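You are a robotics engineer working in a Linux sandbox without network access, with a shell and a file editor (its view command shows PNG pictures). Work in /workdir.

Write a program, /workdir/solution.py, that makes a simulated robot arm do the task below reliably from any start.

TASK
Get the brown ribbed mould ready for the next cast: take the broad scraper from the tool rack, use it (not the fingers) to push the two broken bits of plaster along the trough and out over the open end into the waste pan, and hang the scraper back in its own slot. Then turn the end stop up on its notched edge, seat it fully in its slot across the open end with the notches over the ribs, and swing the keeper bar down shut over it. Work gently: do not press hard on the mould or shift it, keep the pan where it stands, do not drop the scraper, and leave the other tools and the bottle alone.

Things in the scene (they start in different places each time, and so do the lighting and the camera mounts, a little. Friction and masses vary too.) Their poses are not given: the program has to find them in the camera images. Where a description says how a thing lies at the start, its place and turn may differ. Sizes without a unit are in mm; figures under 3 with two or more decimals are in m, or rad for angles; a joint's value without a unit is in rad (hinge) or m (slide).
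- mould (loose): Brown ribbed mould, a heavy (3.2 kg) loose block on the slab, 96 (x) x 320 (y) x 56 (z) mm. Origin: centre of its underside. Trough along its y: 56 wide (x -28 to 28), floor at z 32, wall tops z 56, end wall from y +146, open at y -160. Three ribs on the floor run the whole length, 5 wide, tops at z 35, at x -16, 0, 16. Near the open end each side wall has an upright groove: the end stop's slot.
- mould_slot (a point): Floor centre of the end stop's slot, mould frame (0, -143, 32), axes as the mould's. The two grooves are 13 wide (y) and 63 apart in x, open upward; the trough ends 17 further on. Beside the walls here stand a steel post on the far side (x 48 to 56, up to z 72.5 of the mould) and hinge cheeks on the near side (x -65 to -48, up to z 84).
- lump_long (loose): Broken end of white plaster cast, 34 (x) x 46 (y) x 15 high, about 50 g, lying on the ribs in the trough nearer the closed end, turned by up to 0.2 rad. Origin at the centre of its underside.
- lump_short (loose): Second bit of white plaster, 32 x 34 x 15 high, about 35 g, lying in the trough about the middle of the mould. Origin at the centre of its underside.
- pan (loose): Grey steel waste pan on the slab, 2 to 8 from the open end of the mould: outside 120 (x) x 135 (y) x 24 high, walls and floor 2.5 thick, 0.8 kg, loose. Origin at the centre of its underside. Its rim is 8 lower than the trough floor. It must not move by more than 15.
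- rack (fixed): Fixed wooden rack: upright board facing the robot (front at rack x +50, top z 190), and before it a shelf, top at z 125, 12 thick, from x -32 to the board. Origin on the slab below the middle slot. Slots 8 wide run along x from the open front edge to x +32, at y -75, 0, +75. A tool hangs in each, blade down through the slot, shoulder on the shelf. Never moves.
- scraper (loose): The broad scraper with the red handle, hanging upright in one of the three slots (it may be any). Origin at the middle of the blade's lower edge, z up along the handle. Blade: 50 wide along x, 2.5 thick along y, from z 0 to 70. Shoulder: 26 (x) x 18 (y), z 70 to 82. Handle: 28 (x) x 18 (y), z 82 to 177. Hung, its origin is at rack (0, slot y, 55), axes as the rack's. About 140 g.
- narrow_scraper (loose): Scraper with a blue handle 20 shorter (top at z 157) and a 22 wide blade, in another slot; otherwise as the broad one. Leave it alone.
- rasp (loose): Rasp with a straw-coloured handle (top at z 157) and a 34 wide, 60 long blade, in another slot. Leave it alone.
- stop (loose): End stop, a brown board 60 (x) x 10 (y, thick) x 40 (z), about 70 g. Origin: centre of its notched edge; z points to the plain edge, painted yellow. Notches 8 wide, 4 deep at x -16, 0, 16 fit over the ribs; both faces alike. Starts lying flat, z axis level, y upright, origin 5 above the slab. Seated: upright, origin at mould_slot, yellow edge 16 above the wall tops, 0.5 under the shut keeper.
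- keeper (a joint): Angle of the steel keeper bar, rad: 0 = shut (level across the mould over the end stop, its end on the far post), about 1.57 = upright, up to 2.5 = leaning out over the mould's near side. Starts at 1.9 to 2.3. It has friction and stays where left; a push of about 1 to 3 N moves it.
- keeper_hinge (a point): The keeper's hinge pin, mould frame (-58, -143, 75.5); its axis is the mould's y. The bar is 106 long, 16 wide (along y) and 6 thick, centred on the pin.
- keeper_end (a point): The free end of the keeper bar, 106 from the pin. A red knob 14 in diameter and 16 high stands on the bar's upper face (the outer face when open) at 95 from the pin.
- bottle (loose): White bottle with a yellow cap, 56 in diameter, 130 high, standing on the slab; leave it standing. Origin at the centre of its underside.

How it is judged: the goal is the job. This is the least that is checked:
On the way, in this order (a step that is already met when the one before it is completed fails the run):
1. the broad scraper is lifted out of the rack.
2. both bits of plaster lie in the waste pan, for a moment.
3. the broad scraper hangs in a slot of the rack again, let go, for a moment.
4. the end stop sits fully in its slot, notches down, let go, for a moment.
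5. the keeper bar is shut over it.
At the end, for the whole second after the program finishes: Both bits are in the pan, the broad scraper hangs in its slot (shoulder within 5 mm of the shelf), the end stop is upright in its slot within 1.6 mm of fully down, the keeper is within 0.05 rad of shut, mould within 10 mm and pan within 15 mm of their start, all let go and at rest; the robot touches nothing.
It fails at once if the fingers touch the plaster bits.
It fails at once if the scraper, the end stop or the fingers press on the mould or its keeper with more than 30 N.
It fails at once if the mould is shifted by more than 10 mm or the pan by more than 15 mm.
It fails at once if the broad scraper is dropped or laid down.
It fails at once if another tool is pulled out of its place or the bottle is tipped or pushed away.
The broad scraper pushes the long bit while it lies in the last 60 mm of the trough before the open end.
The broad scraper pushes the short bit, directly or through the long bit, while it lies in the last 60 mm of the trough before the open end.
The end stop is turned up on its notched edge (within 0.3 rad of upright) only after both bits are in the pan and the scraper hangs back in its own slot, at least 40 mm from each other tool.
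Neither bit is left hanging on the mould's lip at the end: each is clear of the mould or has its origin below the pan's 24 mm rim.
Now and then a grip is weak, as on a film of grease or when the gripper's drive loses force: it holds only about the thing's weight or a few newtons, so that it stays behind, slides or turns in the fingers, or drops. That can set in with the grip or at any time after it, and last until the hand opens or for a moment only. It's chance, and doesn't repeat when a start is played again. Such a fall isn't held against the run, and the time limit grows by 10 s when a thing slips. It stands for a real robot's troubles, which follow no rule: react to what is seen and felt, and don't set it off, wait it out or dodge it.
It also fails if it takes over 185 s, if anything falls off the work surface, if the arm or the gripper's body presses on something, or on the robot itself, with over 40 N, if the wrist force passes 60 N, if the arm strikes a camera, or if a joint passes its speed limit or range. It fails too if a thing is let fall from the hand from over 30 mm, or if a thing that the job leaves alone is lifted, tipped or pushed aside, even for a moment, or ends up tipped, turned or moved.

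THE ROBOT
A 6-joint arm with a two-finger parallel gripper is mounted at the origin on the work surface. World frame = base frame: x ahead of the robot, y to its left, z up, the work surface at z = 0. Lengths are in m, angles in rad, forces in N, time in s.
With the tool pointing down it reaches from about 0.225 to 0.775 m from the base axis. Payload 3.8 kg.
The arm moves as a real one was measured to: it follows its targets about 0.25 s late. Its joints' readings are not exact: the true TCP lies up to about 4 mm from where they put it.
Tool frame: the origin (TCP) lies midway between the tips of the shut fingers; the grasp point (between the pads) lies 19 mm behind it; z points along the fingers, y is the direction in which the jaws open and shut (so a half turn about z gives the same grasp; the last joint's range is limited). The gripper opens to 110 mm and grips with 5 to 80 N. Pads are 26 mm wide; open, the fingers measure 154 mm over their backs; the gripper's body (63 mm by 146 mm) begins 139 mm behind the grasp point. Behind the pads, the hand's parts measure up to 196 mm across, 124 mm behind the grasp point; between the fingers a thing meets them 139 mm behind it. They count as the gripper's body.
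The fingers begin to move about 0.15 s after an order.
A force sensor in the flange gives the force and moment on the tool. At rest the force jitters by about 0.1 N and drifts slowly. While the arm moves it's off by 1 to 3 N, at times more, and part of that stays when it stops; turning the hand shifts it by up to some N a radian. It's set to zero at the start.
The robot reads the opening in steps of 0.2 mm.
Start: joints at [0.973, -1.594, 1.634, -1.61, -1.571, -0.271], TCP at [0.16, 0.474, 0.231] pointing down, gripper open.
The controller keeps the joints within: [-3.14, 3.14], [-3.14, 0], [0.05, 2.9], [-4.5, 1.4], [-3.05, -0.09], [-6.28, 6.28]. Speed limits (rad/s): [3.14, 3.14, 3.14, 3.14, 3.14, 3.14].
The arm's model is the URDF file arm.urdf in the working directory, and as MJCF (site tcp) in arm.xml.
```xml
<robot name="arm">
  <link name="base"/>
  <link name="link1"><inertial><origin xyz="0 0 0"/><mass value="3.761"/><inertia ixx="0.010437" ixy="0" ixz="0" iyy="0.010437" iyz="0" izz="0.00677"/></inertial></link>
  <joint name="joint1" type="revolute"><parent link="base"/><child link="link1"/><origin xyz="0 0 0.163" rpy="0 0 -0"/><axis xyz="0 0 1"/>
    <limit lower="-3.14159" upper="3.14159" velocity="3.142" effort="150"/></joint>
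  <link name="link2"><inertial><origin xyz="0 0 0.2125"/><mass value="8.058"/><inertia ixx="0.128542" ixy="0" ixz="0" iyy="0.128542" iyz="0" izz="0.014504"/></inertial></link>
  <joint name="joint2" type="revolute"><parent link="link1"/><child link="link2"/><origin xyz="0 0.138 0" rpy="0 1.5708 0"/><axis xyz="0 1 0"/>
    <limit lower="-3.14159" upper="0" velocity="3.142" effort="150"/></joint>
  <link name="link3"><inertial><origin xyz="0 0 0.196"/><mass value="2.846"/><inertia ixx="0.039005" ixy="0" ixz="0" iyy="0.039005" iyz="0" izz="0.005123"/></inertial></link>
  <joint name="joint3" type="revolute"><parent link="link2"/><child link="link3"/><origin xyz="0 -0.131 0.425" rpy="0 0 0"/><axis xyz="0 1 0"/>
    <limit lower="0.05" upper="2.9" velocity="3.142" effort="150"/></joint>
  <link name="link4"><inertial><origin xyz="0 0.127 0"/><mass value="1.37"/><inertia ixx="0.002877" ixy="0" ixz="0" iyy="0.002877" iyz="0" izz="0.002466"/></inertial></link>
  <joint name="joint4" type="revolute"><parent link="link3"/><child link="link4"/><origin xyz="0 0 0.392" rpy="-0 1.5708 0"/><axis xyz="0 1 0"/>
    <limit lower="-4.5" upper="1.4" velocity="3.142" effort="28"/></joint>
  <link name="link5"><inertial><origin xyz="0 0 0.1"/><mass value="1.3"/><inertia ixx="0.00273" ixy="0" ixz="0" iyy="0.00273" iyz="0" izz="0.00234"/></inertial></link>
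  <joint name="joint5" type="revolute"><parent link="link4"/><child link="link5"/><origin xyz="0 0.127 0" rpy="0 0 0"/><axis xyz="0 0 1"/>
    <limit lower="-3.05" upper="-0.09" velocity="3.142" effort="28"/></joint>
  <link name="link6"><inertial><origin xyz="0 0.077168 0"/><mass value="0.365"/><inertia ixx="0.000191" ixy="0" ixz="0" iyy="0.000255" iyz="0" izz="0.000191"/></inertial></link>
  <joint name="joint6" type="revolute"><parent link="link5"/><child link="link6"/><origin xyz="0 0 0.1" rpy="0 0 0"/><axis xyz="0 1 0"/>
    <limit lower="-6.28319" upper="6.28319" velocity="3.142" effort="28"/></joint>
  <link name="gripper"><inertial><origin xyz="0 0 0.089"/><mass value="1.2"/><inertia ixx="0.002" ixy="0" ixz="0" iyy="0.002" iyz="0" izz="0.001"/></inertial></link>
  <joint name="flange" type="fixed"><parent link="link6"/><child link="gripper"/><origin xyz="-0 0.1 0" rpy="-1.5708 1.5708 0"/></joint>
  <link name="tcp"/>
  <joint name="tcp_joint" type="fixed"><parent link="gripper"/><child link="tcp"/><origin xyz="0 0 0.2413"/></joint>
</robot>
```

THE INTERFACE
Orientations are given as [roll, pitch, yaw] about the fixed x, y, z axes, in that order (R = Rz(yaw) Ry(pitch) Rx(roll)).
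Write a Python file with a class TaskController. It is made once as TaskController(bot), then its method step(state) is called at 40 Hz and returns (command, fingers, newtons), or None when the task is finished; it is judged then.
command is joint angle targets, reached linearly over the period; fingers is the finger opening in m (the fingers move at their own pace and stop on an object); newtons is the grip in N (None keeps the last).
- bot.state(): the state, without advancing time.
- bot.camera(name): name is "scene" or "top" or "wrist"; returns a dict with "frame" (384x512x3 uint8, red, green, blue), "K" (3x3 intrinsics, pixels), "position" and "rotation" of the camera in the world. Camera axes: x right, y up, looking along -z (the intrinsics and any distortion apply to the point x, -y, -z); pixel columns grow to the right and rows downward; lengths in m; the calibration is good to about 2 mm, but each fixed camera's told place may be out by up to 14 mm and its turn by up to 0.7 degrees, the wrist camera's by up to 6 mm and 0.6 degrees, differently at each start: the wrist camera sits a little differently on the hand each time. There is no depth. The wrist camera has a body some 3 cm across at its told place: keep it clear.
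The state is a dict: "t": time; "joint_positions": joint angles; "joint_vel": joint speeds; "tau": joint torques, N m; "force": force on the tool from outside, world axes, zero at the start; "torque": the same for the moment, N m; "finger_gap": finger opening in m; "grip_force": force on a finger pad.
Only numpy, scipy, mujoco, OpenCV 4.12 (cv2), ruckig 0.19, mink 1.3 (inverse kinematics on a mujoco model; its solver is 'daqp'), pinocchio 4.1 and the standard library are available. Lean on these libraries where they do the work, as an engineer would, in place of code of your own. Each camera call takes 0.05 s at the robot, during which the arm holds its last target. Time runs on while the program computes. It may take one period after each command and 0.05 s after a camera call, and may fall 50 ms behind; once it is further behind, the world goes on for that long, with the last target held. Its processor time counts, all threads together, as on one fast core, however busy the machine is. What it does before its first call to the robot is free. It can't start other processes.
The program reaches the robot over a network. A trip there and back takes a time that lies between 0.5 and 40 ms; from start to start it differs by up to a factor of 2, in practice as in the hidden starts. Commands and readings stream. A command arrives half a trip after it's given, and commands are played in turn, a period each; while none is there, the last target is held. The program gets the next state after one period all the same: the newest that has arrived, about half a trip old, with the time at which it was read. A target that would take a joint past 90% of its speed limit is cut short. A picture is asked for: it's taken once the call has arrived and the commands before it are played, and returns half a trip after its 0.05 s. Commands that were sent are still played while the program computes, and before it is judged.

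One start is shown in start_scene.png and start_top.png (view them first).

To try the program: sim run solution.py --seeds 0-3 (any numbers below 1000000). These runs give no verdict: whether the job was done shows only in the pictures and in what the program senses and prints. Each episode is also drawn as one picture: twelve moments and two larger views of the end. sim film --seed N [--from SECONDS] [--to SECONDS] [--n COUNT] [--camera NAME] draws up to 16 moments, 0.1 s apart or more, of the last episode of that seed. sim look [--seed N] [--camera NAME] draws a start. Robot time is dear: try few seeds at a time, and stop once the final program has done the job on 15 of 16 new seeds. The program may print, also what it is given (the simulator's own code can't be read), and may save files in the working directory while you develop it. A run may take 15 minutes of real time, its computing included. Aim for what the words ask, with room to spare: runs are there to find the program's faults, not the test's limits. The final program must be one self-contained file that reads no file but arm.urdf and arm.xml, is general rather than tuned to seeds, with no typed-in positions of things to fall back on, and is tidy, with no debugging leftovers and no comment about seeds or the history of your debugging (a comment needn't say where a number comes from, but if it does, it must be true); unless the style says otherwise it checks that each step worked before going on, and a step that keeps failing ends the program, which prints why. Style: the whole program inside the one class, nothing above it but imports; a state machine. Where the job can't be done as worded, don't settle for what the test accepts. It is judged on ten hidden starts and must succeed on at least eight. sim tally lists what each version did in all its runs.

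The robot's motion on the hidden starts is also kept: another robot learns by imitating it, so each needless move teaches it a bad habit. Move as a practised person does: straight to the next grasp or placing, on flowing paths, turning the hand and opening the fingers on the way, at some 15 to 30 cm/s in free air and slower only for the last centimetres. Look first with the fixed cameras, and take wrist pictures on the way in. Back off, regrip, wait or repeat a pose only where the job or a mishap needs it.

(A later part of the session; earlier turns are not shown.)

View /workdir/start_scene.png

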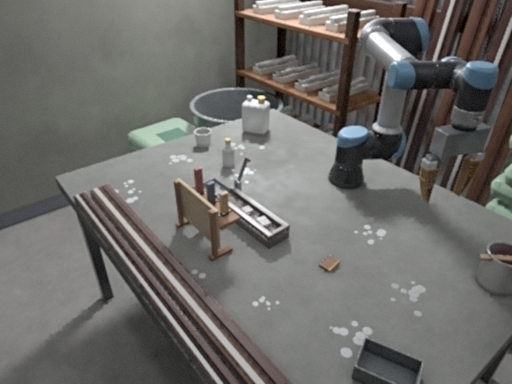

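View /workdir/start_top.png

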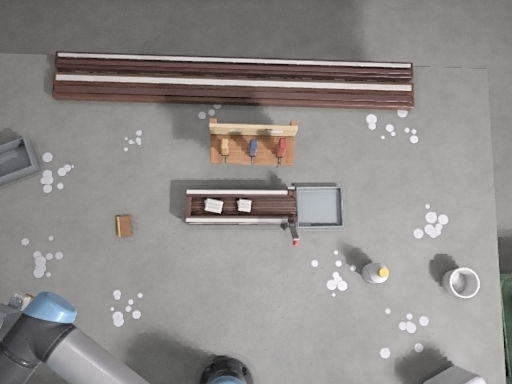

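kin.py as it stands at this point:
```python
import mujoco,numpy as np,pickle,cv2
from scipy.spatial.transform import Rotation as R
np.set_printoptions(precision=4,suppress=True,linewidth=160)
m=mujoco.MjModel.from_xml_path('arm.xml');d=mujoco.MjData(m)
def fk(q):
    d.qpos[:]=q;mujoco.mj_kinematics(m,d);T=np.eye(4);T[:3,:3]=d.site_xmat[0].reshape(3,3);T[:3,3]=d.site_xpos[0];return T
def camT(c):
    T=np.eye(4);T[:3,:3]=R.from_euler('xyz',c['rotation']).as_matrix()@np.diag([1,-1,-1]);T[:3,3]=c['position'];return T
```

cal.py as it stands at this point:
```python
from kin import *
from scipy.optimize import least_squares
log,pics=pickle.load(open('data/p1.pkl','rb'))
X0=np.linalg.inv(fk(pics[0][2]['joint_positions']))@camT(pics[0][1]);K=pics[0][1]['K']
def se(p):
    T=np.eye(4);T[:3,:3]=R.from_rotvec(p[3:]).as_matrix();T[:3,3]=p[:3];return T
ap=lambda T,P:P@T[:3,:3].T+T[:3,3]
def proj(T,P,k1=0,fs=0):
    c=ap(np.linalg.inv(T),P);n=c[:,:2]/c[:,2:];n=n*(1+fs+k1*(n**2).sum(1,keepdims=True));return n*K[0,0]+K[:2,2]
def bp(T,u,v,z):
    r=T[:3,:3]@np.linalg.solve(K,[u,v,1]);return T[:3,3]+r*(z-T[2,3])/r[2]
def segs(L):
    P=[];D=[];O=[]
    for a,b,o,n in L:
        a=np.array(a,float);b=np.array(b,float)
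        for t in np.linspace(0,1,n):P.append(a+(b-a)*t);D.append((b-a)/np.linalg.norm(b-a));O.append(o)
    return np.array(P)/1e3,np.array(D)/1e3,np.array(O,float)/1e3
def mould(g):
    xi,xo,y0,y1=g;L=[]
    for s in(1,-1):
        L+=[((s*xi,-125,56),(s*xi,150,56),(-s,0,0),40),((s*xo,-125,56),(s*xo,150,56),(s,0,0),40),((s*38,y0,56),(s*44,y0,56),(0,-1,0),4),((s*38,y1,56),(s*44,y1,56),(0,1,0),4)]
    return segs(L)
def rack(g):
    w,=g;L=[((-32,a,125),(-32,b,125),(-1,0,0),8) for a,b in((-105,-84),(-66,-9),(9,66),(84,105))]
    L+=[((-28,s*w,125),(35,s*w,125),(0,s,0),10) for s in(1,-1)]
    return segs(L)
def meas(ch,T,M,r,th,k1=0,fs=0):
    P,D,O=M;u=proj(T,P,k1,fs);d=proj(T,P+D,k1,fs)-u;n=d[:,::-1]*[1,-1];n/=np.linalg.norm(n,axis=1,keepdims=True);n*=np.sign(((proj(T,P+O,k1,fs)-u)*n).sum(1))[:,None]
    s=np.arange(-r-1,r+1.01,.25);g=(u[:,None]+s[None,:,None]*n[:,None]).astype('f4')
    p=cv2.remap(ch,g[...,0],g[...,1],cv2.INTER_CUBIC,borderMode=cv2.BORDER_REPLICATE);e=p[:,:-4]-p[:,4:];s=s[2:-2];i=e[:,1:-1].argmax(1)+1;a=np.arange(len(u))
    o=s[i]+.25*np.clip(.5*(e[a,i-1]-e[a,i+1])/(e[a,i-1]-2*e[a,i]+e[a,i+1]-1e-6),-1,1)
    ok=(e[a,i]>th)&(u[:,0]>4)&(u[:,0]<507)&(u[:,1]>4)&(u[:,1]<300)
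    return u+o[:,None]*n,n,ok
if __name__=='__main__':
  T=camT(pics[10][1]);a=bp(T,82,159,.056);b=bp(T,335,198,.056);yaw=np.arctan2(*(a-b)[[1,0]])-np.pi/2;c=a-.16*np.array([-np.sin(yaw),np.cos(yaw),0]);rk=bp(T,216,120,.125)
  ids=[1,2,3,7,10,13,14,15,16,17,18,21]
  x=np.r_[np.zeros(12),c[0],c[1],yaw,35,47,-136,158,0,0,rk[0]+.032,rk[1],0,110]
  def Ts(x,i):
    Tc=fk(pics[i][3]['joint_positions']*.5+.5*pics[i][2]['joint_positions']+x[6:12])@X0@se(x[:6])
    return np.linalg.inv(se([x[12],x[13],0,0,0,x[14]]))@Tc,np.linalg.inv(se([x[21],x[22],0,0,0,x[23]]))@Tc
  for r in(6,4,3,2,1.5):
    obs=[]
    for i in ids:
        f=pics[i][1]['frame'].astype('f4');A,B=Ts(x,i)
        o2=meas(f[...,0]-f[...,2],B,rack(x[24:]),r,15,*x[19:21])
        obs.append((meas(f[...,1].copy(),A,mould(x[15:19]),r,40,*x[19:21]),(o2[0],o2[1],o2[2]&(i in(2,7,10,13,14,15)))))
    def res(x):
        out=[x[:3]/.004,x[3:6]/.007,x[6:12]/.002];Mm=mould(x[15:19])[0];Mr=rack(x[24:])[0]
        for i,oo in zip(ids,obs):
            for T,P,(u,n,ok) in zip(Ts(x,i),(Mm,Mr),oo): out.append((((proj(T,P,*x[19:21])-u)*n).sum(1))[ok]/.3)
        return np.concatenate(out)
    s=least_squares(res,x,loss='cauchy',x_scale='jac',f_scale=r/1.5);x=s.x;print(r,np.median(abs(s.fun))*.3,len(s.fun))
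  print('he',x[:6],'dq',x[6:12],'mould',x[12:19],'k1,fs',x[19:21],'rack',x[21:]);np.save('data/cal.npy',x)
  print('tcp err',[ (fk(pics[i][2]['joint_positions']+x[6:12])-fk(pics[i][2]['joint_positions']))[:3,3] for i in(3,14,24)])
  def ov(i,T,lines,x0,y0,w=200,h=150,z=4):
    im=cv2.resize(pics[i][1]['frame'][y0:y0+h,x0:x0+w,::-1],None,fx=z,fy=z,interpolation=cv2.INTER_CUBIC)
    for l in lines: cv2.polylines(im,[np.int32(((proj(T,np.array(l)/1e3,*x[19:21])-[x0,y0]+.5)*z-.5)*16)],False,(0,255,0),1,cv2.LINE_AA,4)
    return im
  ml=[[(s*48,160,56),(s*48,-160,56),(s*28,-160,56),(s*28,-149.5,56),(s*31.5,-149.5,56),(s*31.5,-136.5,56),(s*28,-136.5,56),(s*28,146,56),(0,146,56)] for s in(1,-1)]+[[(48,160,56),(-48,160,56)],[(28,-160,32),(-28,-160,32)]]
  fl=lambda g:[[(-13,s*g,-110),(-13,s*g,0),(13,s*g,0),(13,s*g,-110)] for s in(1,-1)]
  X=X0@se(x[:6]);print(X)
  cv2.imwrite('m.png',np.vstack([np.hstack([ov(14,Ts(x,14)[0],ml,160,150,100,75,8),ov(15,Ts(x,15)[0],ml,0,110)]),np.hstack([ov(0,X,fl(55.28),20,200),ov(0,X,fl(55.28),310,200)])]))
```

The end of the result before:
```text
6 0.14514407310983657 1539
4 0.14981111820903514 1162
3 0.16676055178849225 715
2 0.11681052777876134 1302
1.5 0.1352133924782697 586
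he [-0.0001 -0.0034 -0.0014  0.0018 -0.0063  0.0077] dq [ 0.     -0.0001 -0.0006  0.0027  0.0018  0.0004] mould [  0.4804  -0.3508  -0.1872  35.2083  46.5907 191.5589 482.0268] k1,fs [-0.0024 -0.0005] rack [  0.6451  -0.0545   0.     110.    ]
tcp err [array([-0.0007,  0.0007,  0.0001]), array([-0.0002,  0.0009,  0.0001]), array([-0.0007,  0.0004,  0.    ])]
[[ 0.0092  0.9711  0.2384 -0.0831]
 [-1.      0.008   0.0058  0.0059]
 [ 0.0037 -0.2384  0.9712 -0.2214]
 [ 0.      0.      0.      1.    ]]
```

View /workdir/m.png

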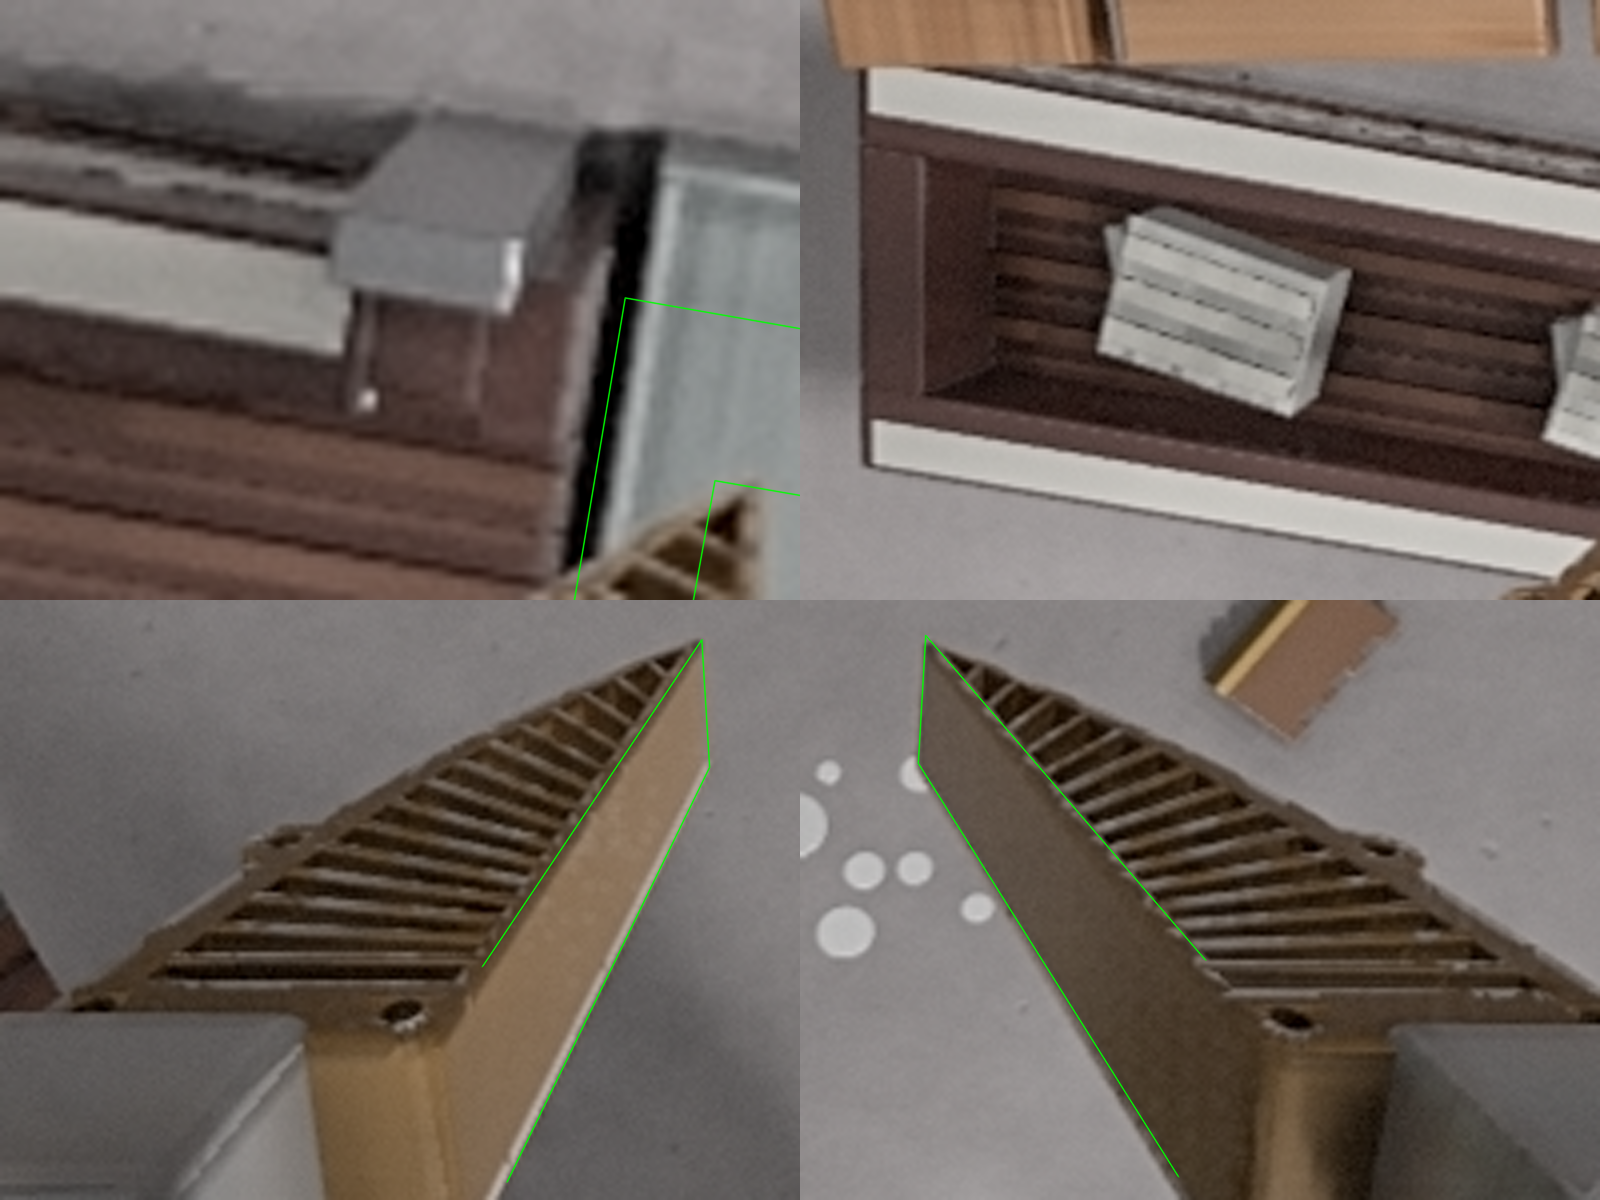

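```bash
cd /workdir; sed -i 's/x\[6:12\]\/.002\]/x[6:12]\/.002,(x[18:19]-158)*100]/; s/r,15,\*x/r,6,*x/' cal.py; python cal.py
```

View /workdir/m.png

```text
6 2.470938383991613 1748
4 0.18533197988416494 1559
3 0.12809623497642664 1801
2 0.12884280672309262 1782
1.5 0.13085311522758772 1765
he [ 0.0001 -0.0036 -0.0024  0.0013 -0.0069  0.0079] dq [ 0.      0.0003 -0.0004  0.0019  0.0018  0.0004] mould [   0.541    -0.0323   -0.1874   35.2638   46.5948 -132.671   158.    ] k1,fs [ 0.0009 -0.0003] rack [  0.6494  -0.0513   0.0055 116.568 ]
tcp err [array([-0.0004,  0.0007, -0.0002]), array([-0.    ,  0.0008, -0.0002]), array([-0.0006,  0.0004, -0.0002])]
[[ 0.0095  0.971   0.2389 -0.0836]
 [-0.9999  0.0082  0.0064  0.0057]
 [ 0.0043 -0.2389  0.971  -0.2223]
 [ 0.      0.      0.      1.    ]]
```

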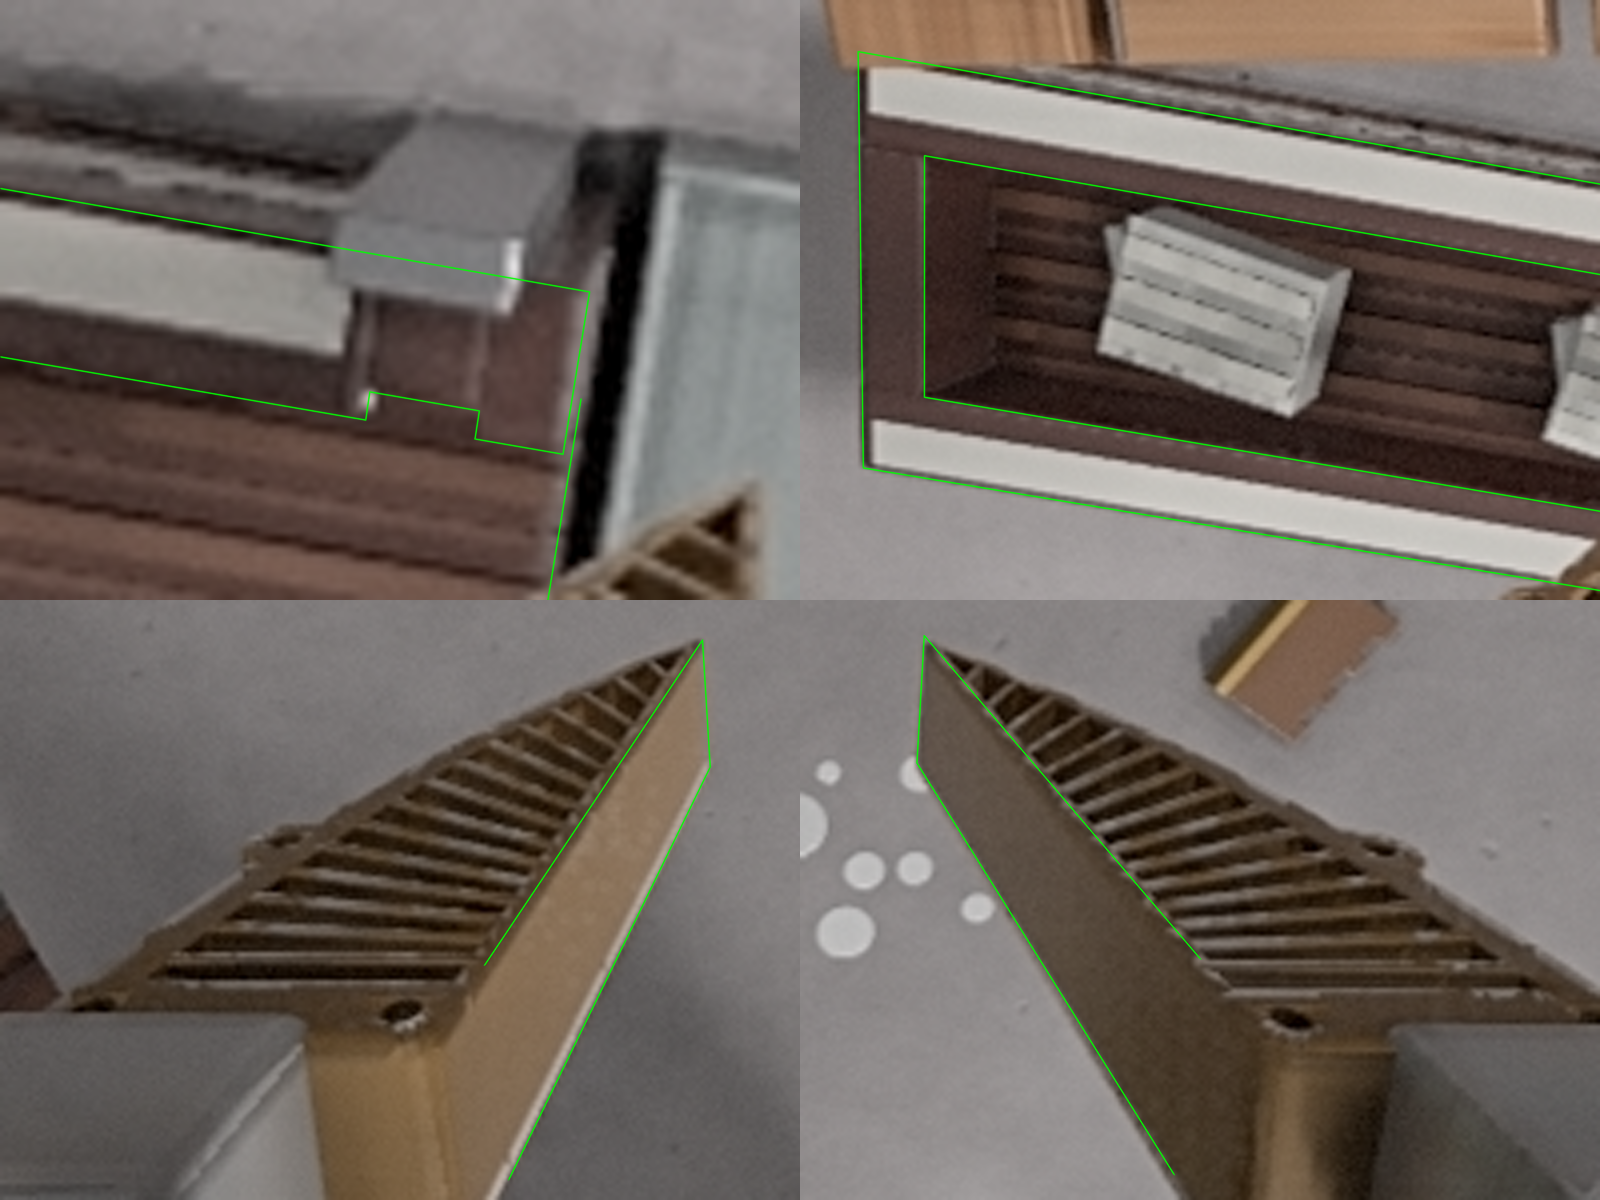

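```bash
cd /workdir; mkdir -p src; cat > src/4_vision.py <<'E'
    # ------------------------------------------------------------------ geometry

    @staticmethod
    def frame(x=0.0, y=0.0, z=0.0, yaw=0.0, pitch=0.0, roll=0.0):
        pose = np.eye(4)
        pose[:3, :3] = Rotation.from_euler("ZYX", [yaw, pitch, roll]).as_matrix()
        pose[:3, 3] = x, y, z
        return pose

    @staticmethod
    def apply(pose, points):
        return np.asarray(points) @ pose[:3, :3].T + pose[:3, 3]

    @staticmethod
    def yaw_of(pose):
        return np.arctan2(pose[1, 0], pose[0, 0])

    @staticmethod
    def wrap(angle):
        return (angle + np.pi) % (2 * np.pi) - np.pi

    @staticmethod
    def raised(pose, height):
        pose = pose.copy()
        pose[2, 3] += height
        return pose

    # ------------------------------------------------------------------ vision tools

    def look(self, name):
        """Take a picture. Its pose has the axes x right, y down, z ahead."""
        shot = self.bot.camera(name)
        pose = self.frame(*shot["position"], *shot["rotation"][::-1]) @ np.diag([1, -1, -1, 1])
        view = SimpleNamespace(rgb=shot["frame"].astype(np.float32), K=np.asarray(shot["K"]),
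                               pose=pose, clear=np.ones(shot["frame"].shape[:2], np.float32))
        if name == "wrist" and self.mount is not None:
            view.hand = pose @ inv(self.told_mount)
            view.pose = view.hand @ self.mount
            view.clear[self.BODY_ROW:] = 0
            half = self.state["finger_gap"] / 2
            for side in (-1, 1):
                corners = [(x, side * (half + y), z) for x in (-0.0145, 0.0145)
                           for y, z in self.FINGER_SECTION]
                outline = self.project(view, self.apply(view.hand, corners))
                cv2.fillConvexPoly(view.clear, cv2.convexHull(np.int32(outline.round())), 0)
        return view

    @staticmethod
    def project(view, points):
        local = (points - view.pose[:3, 3]) @ view.pose[:3, :3] @ view.K.T
        return local[..., :2] / local[..., 2:]

    @staticmethod
    def sample(image, pixels, interpolation=cv2.INTER_LINEAR):
        return cv2.remap(image, np.float32(pixels), None, interpolation)

    @staticmethod
    def tone(rgb, name):
        """How strongly each pixel has the named look, roughly on a scale of 0 to 1."""
        r, g, b = rgb[..., 0], rgb[..., 1], rgb[..., 2]
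        if name == "white":
            return g / 255
        excess = {"warm": r - b, "red": r - 2 * g + b, "yellow": 2 * g - r - b}[name]
        return excess / (r + 30)

    def plan(self, view, pose, half_x, half_y, cell):
        """Resample a picture on the xy plane of a pose: colours, visibility, plane points."""
        x, y = (cell * np.arange(-round(h / cell), round(h / cell) + 1) for h in (half_x, half_y))
        grid = np.stack(np.meshgrid(x, y, 0.0, indexing="ij"), -1)[:, :, 0]
        pixels = self.project(view, self.apply(pose, grid))
        return self.sample(view.rgb, pixels), self.sample(view.clear, pixels) > 0.99, grid

    def match(self, view, around, reach, turns, patches, tone, cell=0.004):
        """Search a plane for a pattern of (x0, x1, y0, y1, value) patches: pose and score."""
        size = max(np.hypot(max(-x0, x1), max(-y0, y1)) for x0, x1, y0, y1, _ in patches)
        rgb, seen, grid = self.plan(view, around, reach[0] + size, reach[1] + size, cell)
        image = self.tone(rgb, tone)
        image[~seen] = np.median(image)
        n = int(size / cell)
        x, y = np.mgrid[-n:n + 1, -n:n + 1] * cell
        best = around, -np.inf
        for turn in turns:
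            u, v = np.cos(turn) * x + np.sin(turn) * y, np.cos(turn) * y - np.sin(turn) * x
            pattern = np.zeros(x.shape, np.float32)
            for x0, x1, y0, y1, value in patches:
                pattern[(x0 < u) & (u < x1) & (y0 < v) & (v < y1)] = value
            for part in (pattern > 0, pattern < 0):
                pattern[part] /= abs(pattern[part].sum())
            _, score, _, (col, row) = cv2.minMaxLoc(cv2.matchTemplate(image, pattern, cv2.TM_CCORR))
            if score > best[1]:
                best = around @ self.frame(*grid[row + n, col + n], turn), score
        return best

    @staticmethod
    def edges(segments):
        """Sample (start, end, outward, count) segments: points, tangents, outward directions."""
        rows = [(point, np.subtract(end, start) / norm(np.subtract(end, start)), outward)
                for start, end, outward, count in segments
                for point in np.linspace(start, end, count)]
        return np.array(rows, float).transpose(1, 0, 2)

    def box_outline(self, view, pose, box):
        """The silhouette edges of a box, given by its low and high corners, in a view."""
        box = np.array(box)
        eye = self.apply(inv(pose), view.pose[:3, 3])
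        facing = np.array([eye < box[0], eye > box[1]])
        segments = []
        for axis, i, j in product(range(3), (0, 1), (0, 1)):
            a, b = (axis + 1) % 3, (axis + 2) % 3
            if facing[i, a] != facing[j, b]:
                ends = box + [[0.002], [-0.002]]
                ends[:, a], ends[:, b] = box[i, a], box[j, b]
                outward = np.zeros(3)
                outward[[a, b]] = 2 * i - 1, 2 * j - 1
                segments.append((*ends, outward, 5 + int(norm(ends[1] - ends[0]) / 0.005)))
        return self.edges(segments)

    def find_edges(self, view, pose, model, tone, radius):
        """Look across each model edge for a fall in a tone, or for any step if tone is None."""
        points, tangents, outwards = model
        pixels, along, out = (self.project(view, self.apply(pose, points + 1e-3 * step))
                              for step in (0, tangents, outwards))
        normals = (along - pixels)[:, ::-1] * [1, -1]
        normals *= (np.sign(np.sum((out - pixels) * normals, 1)) / norm(normals, axis=1))[:, None]
        offsets = np.arange(-radius - 1, radius + 1.1, 0.25)
        lines = pixels[:, None] + offsets[:, None] * normals[:, None]
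        colours = self.sample(view.rgb, lines, cv2.INTER_CUBIC)
        if tone:
            profile = self.tone(colours, tone)
            fall = profile[:, :-6] - profile[:, 6:]
        else:
            fall = norm(colours[:, :-6] - colours[:, 6:], axis=2) / 255
        peak = fall[:, 1:-1].argmax(1) + 1
        rows = np.arange(len(peak))
        before, top, after = (fall[rows, peak + k] for k in (-1, 0, 1))
        good = (top > 0.05) & (top > before) & (top > after)
        good &= self.sample(view.clear, lines)[rows, peak + 3] > 0.99
        shift = offsets[peak + 3] + (after - before) / (8 * abs(2 * top - before - after) + 1e-9)
        return points[good], (pixels + shift[:, None] * normals)[good], normals[good]

    def fit(self, view, pose, model, doubt, passes):
        """Refine a pose so that its model edges lie on the picture's.

        doubt is the expected error of the pose along and about its own axes (0: fixed), passes
        are (tone, search radius). Returns the pose and the share of edge points that agree.
        """
        doubt = np.array(doubt, float)
        free = doubt > 0

        def moved(x):
            change = np.zeros(6)
            change[free] = x * doubt[free]
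            step = np.eye(4)
            step[:3, :3], step[:3, 3] = cv2.Rodrigues(change[3:])[0], change[:3]
            return pose @ step

        def misses(x):
            return np.sum((self.project(view, self.apply(moved(x), points)) - found) * normals, 1)

        def cost(x):
            miss = misses(x) / scale
            return np.r_[2 * scale * np.sign(miss) * np.sqrt(np.log1p(miss ** 2)), x]

        x = np.zeros(free.sum())
        for tone, radius in passes:
            points, found, normals = self.find_edges(view, moved(x), model, tone, radius)
            scale = radius / 4
            x = least_squares(cost, x, method="lm", ftol=1e-3, max_nfev=80).x
        return moved(x), np.sum(abs(misses(x)) < 1) / model.shape[1]

    # ------------------------------------------------------------------ finding things

    def calibrate_wrist(self, view):
        """Find how the wrist camera sits on the hand from the outline of the open fingers."""
        half = self.state["finger_gap"] / 2
        segments = []
        for s in (-1, 1):
            segments += [((-0.011, s * half, 0), (0.011, s * half, 0), (0, -s, 1), 14),
                         ((0.0128, s * half, -0.004), (0.0128, s * half, -0.09), (1, 0, 0), 24),
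                         ((-0.0128, s * (half + self.FINGER_BACK[0]), -0.008),
                          (-0.0128, s * (half + self.FINGER_BACK[1]), -0.05), (0, s, 0), 24)]
        self.told_mount = inv(self.hand()) @ view.pose
        to_camera = inv(self.told_mount)
        model = self.edges(segments) @ to_camera[:3, :3].T
        model[0] += to_camera[:3, 3]
        seen, share = self.fit(view, view.pose, model, [0.003] * 3 + [0.003] * 3,
                               [("warm", 14), ("warm", 5), ("warm", 2), (None, 1.5)])
        self.mount = self.told_mount @ inv(seen) @ view.pose
        return share > 0.5

    def search_mould(self, view, around, reach, turns):
        """The mould shows as two white strips, on its walls, with a dark trough between."""
        patches = [(-0.06, 0.06, -0.16, 0.18, 0.3), (-0.048, 0.048, -0.16, 0.16, -1),
                   (0.035, 0.047, -0.133, 0.158, 1), (-0.047, -0.035, -0.133, 0.158, 1),
                   (-0.048, 0.048, 0.162, 0.182, 2), (-0.048, 0.048, -0.19, -0.17, 2)]
        pose, _ = self.match(view, self.raised(around, self.WALL_TOP), reach, turns, patches, "white")
        return self.raised(pose, -self.WALL_TOP)

    def fit_mould(self, view, pose, doubt, radius):
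        z, segments = self.WALL_TOP, []
        for s in (-1, 1):
            segments += [((s * 0.0353, -0.128, z), (s * 0.0353, 0.15, z), (-s, 0, 0), 30),
                         ((s * 0.0466, -0.122, z), (s * 0.0466, 0.15, z), (s, 0, 0), 30),
                         ((s * 0.037, -0.1325, z), (s * 0.044, -0.1325, z), (0, -1, 0), 8),
                         ((s * 0.038, 0.1582, z), (s * 0.044, 0.1582, z), (0, 1, 0), 3)]
        return self.fit(view, pose, self.edges(segments), doubt, [("white", radius), ("white", 2)])

    def search_rack(self, view, around, reach, turns):
        patches = [(-0.05, 0.05, -0.135, 0.135, -1), (-0.032, 0.05, -0.117, 0.117, 1)]
        pose, _ = self.match(view, self.raised(around, self.SHELF), reach, turns, patches, "warm")
        return self.raised(pose, -self.SHELF)

    def fit_rack(self, view, pose, doubt, radius):
        z = self.SHELF
        segments = [((-0.032, y0, z), (-0.032, y1, z), (-1, 0, 0), 10) for y0, y1 in
                    ((-0.112, -0.084), (-0.066, -0.009), (0.009, 0.066), (0.084, 0.112))]
        segments += [((-0.029, s * self.SHELF_HALF, z), (0.02, s * self.SHELF_HALF, z), (0, s, 0), 14)
                     for s in (-1, 1)]
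        return self.fit(view, pose, self.edges(segments), doubt,
                        [("warm", radius), ("warm", 3), (None, 1.5)])

    def red_slot(self, view, rack):
        """Where in the rack the tool with the red handle hangs, or None."""
        def redness(y):
            handle = self.apply(rack, [[(0, y, z) for z in np.linspace(0.16, 0.23, 12)]])
            return self.tone(self.sample(view.rgb, self.project(view, handle)), "red").mean()

        y = max(self.RACK_SLOTS, key=redness)
        return self.frame(0, y, self.HUNG_HEIGHT) if redness(y) > 0.2 else None

    def fit_box(self, view, pose, box, tone, doubt, radius):
        return self.fit(view, pose, self.box_outline(view, pose, box), doubt,
                        [(tone, radius), (tone, 3), (None, 1.5)])

    def keeper_angle(self, view, mould):
        """The keeper's angle from where its red knob shows, or None."""
        angles = np.linspace(0, 2.5, 126)
        knobs = [[self.keeper_point(a, 0.095 + dr, n) for dr in (-0.004, 0, 0.004)
                  for n in (0.007, 0.011, 0.015)] for a in angles]
        pixels = self.project(view, self.apply(mould, knobs))
        red = self.tone(self.sample(view.rgb, pixels), "red").mean(1)
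        if red.max() < 0.2:
            return None
        return np.average(angles, weights=np.maximum(red - 0.8 * red.max(), 0))

    def keeper_point(self, angle, along, above):
        """A point on the keeper bar, in the mould's frame."""
        c, s = np.cos(angle), np.sin(angle)
        return np.add(self.HINGE, (along * c - above * s, 0, along * s + above * c))

    def search_stop(self, view, around, reach, cell):
        """The stop lying flat on the slab: a brown blob of its size with one yellow edge."""
        level = self.frame(*around[:2, 3], 0.007)
        rgb, seen, grid = self.plan(view, level, *reach, cell)
        warm = self.tone(rgb, "warm")
        blobs = np.uint8(seen & (warm - np.median(warm[seen]) > 0.15))
        count, labels, stats, _ = cv2.connectedComponentsWithStats(blobs)
        best, least = None, 0.025
        for label in range(1, count):
            if not 0.0015 < stats[label, cv2.CC_STAT_AREA] * cell ** 2 < 0.0045:
                continue
            points = np.float32(grid[labels == label][:, :2])
            centre, sides, degrees = cv2.minAreaRect(points)
            yaw = np.radians(degrees) + (np.pi / 2 if sides[0] < sides[1] else 0)
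            across = (points - centre) @ [-np.sin(yaw), np.cos(yaw)]
            yellow = self.tone(rgb[labels == label], "yellow")
            misfit = abs(max(sides) - 0.062) + abs(min(sides) - 0.044)
            if misfit < least:
                lead = yellow[across > 0.01].mean() - yellow[across < -0.01].mean()
                yaw += np.pi if lead < 0 else 0
                best = self.frame(*(level[:2, 3] + centre), 0.005, yaw, 0, -np.pi / 2)
                best, least = best @ self.frame(z=-0.02), misfit
        return best
E
cat > src/0_head.py <<'E'
from collections import Counter
from itertools import product
from types import SimpleNamespace

import cv2
import mink
import mujoco
import numpy as np
import ruckig
from numpy.linalg import inv, norm
from scipy.optimize import least_squares
from scipy.spatial.transform import Rotation


class TaskController:
    WALL_TOP = 0.056
    HINGE = (-0.058, -0.143, 0.0755)
    SHELF = 0.125
    SHELF_HALF = 0.117
    RACK_SLOTS = (-0.075, 0.0, 0.075)
    HUNG_HEIGHT = 0.055
    HANDLE = ((-0.014, -0.009, 0.082), (0.014, 0.009, 0.177))
    STOP = ((-0.03, -0.005, 0.0), (0.03, 0.005, 0.04))
    FINGER_SECTION = ((-0.001, 0.002), (0.004, 0.002), (0.027, -0.06), (0.044, -0.125), (-0.001, -0.125))
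    FINGER_BACK = (0.004, 0.018)
    BODY_ROW = 325
E
cat > t1.py <<'E'
from kin import *
import time
from types import SimpleNamespace as NS
exec(open('src/0_head.py').read()+open('src/4_vision.py').read())
import cal
x=np.load('data/cal.npy');X=cal.X0@cal.se(x[:6])
def mk(D,st):
    c=TaskController.__new__(TaskController);c.bot=NS(camera=lambda n:D[n]);c.state=st;c.mount=None;c.hand=lambda:fk(st['joint_positions']);return c
# finger back profile
rows=[]
for i in (0,13,19,20,21,22,23):
    t,cam,a,b=cal.pics[i];c=mk({'wrist':cam},a);v=c.look('wrist');v.pose=X;h=a['finger_gap']/2
    for s in(-1,1):
        row=[]
        for z in(.004,.008,.015,.022,.03,.04,.05,.06,.08,.1):
            y=np.arange(z*.33-.004,z*.33+.008,.0001);P=np.c_[y*0-.0128,s*(h+y),y*0-z];col=c.sample(v.rgb,c.project(v,P)[None],cv2.INTER_CUBIC)[0];w=c.tone(col,'warm');row.append(y[5+np.argmax(w[:-10]-w[10:])]*1e3)
        rows.append(row)
print(np.median(rows,0),np.std(rows,0))
E
python t1.py
```

```text
[ 2.87  2.89  4.25  8.11 10.95 12.8  18.35 20.05 28.2  32.8 ] [2.293  2.0527 0.3654 0.9537 1.1327 1.164  2.9503 2.9825 2.9594 2.1991]
```

```bash
cd /workdir; cat > t1.py <<'E'
from kin import *
import time
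from types import SimpleNamespace as NS
exec(open('src/0_head.py').read()+open('src/4_vision.py').read())
import cal
x=np.load('data/cal.npy');X=cal.X0@cal.se(x[:6])
def mk(D,st):
    c=TaskController.__new__(TaskController);c.bot=NS(camera=lambda n:D[n]);c.state=st;c.mount=None;c.hand=lambda:fk(st['joint_positions']);return c
if __name__=='__main__':
  ims=[]
  for i in (0,19,20,21,23):
    t,cam,a,b=cal.pics[i];c=mk({'wrist':cam},a);v=c.look('wrist');v.pose=X;h=a['finger_gap']/2;row=[]
    for s in(-1,1):
        y,z=np.meshgrid(np.arange(-.003,.024,.0001),np.arange(-.004,.06,.0001),indexing='ij')
        im=c.sample(v.rgb,c.project(v,np.stack([y*0-.0128,s*(h+y),-z],-1)),cv2.INTER_CUBIC)[...,::-1].clip(0,255).astype('u1').copy()
        im[30::50,::3]=(0,255,0);im[::3,40::100]=(0,255,0);row.append(im)
    ims.append(np.hstack(row))
  cv2.imwrite('m.png',np.vstack(ims))
E
python t1.py
```

View /workdir/m.png

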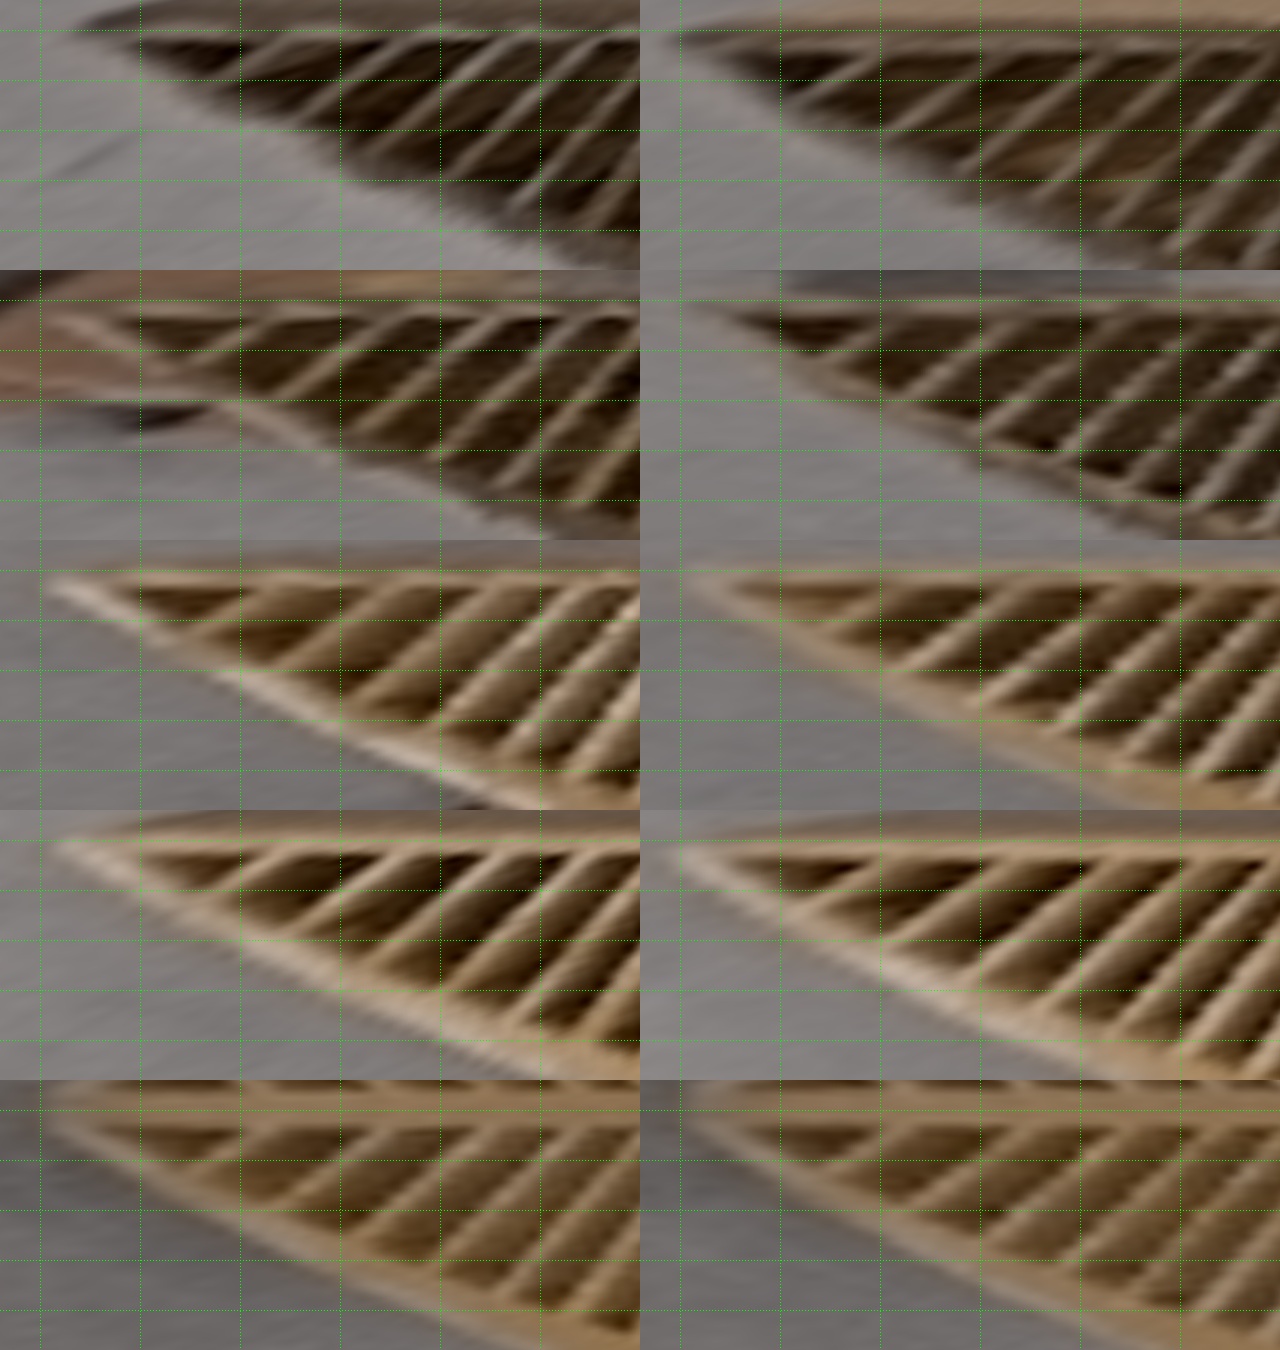

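```bash
cd /workdir; python - <<'E'
s=open('src/4_vision.py').read()
a=s.index("                         ((-0.0128, s * (half + self.FINGER_BACK[0])");b=s.index("        self.told_mount = inv")
s=s[:a]+"""                         ((-0.0128, s * (half + 0.004), -0.005),
                          (-0.0128, s * (half + 0.019), -0.04), (0, s, 0), 14),
                         ((-0.0138, s * (half + 0.016), -0.1206),
                          (-0.0138, s * (half + 0.028), -0.1206), (0, 0, -1), 14)]
"""+s[b:]
open('src/4_vision.py','w').write(s)
E
cat > t2.py <<'E'
from t1 import *
def err(A,B):
    E=A@np.linalg.inv(B);return np.r_[E[:3,3]*1e3,R.from_matrix(E[:3,:3]).as_rotvec()*1e3].round(1)
for i in (0,1,13,21,22):
    t,cam,a,b=cal.pics[i];c=mk({'wrist':cam},a);t0=time.process_time();ok=c.calibrate_wrist(c.look('wrist'));print(i,ok,err(c.mount,X),time.process_time()-t0)
    if i==0: M,M0=c.mount,c.told_mount
ims=[]
def dr(im,c,v,T,P,z=2):cv2.polylines(im,[np.int32(((c.project(v,c.apply(T,P))+.5)*z-.5)*16)],True,(0,255,0),1,cv2.LINE_AA,4)
rect=lambda x0,x1,y0,y1,z:[(x0,y0,z),(x1,y0,z),(x1,y1,z),(x0,y1,z)]
p4=lambda T:np.r_[T[:3,3]*1e3,TaskController.yaw_of(T)*1e3].round(1)
cv2.setNumThreads(1)
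for s in range(24):
    D=pickle.load(open(f'data/s{s}.pkl','rb'));c=mk(D,D['st']);ok=c.calibrate_wrist(c.look('wrist'));v=c.look('top');t0=time.process_time()
    w=c.look('wrist');g=w.rgb[265:300,300:340,1];n,l,st,ce=cv2.connectedComponentsWithStats(np.uint8(g>(g.max()+np.median(g))/2));u=ce[l[18,20]]+[300,265];r=w.pose[:3,:3]@np.linalg.solve(w.K,[*u,1]);spl=(w.pose[:3,3]-r*w.pose[2,3]/r[2])[:2]*1e3
    A=c.frame(.5);m_=c.search_mould(v,A,(.2,.3),np.arange(-.6,.61,.05));m_,s1=c.fit_mould(v,m_,[.01,.01,0,0,0,.05],4)
    r_=c.search_rack(v,A,(.3,.4),np.arange(-.3,.31,.1));r_,s2=c.fit_rack(v,r_,[.01,.01,0,0,0,.05],4);sl=c.red_slot(v,r_);st=c.search_stop(v,A,(.3,.6),.003);k=c.keeper_angle(v,m_)
    print(s,ok,spl.round(1),p4(m_),round(s1,2),p4(r_),round(s2,2),p4(st),round(k,2),round(time.process_time()-t0,2))
    im=cv2.resize(D['top']['frame'][...,::-1],None,fx=1,fy=1);dr(im,c,v,m_,rect(-.048,.048,-.16,.16,.056),1);dr(im,c,v,r_,rect(-.032,.05,-.117,.117,.125),1);dr(im,c,v,r_@sl,rect(-.014,.014,-.009,.009,.177),1);dr(im,c,v,st,[(-.03,0,0),(.03,0,0),(0,0,.04)],1);ims.append(im[80:290,60:440])
cv2.imwrite('m2.png',np.vstack([np.hstack(ims[i:i+4]) for i in range(0,24,4)]))
Tm=c.frame(x[12],x[13],0,x[14]);Tr=c.frame(x[21],x[22],0,x[23]);print(p4(Tm),p4(Tr))
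for i in range(1,19):
    t,cam,a,b=cal.pics[i];c=mk({'wrist':cam},a);c.mount,c.told_mount=M,M0;v=c.look('wrist');t0=time.process_time()
    m_=c.search_mould(v,Tm@c.frame(.015,-.02,0,.01),(.04,.04),[0]);m_,s1=c.fit_mould(v,m_,[.005,.005,.002,0,0,.02],5)
    r_=c.search_rack(v,Tr@c.frame(.01,-.005,0,.01),(.02,.02),[0]);r_,s2=c.fit_rack(v,r_,[.005,.005,.001,0,0,.02],6)
    h,s3=c.fit_box(v,Tr@c.frame(0,-.075,.055),c.HANDLE,'red',[.004,.004,0,0,0,0],6)
    print(i,t,p4(m_),round(s1,2),p4(r_),round(s2,2),p4(h),round(s3,2),round(time.process_time()-t0,3))
E
OMP_NUM_THREADS=1 python t2.py
```

View /workdir/m2.png

```text
0 True [  0.9  -0.4  -3.6   2.2  -2.6 -13.6] 0.015255295999999974
1 True [  1.1   0.8  -0.5  -4.5  -2.4 -32.3] 0.012884574999999954
13 True [  1.2  -0.4  -3.3   2.4  -2.1 -13.6] 0.01195350499999992
21 False [  9.9  -4.5   9.4   2.6   2.3 -13.3] 0.014984855000000019
22 False [  9.   -5.2   8.    4.    3.1 -13.6] 0.013886424999999925
0 True [191.9 262.8] [ 555.4  -33.9    0.  -195.4] 0.99 [660.5 -51.6   0.    2.3] 0.84 [411.5 316.5   5.  588. ] 2.36 0.06
1 True [191.9 261.5] [504.1  65.8   0.  186.8] 0.97 [659.9 -96.3   0.   18.6] 0.74 [419.5 380.3   5.  588. ] 1.97 0.04
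2 True [191.6 262.1] [542.  -87.3   0.   27.3] 1.0 [705.1 -27.1   0.    3.6] 0.79 [ 424.2  341.5    5.  -588. ] 2.04 0.05
3 True [190.6 261.4] [ 581.   -58.4    0.  -173.4] 1.0 [681.4 -91.3   0.   -4.9] 0.68 [449.4 381.3   5.  558.6] 2.28 0.04
4 True [190.5 267.5] [ 529.4  -37.     0.  -212.6] 0.99 [628.2 -34.5   0.    5.1] 0.71 [ 488.7  312.5    5.  -197.4] 2.07 0.04
5 True [191.5 265.6] [ 548.5  -33.3    0.  -190.9] 1.0 [ 653.8 -105.3    0.   -36.1] 0.87 [ 447.1  423.     5.  -141.9] 2.31 0.04
6 True [192.2 261.9] [501.3 -15.7   0.   50.6] 0.98 [600.7  57.4   0.   10.5] 0.91 [ 492.6  280.9    5.  -321.7] 1.94 0.04
7 True [192.6 260.3] [ 560.   -16.4    0.  -160.7] 0.99 [670.6  21.2   0.  -16.6] 0.88 [ 470.1  369.1    5.  -463.6] 2.36 0.05
Traceback (most recent call last):
  File "/workdir/t2.py", line 17, in <module>
    print(s,ok,spl.round(1),p4(m_),round(s1,2),p4(r_),round(s2,2),p4(st),round(k,2),round(time.process_time()-t0,2))
                                                                         ~~~~~^^^^^
TypeError: type NoneType doesn't define __round__ method
```

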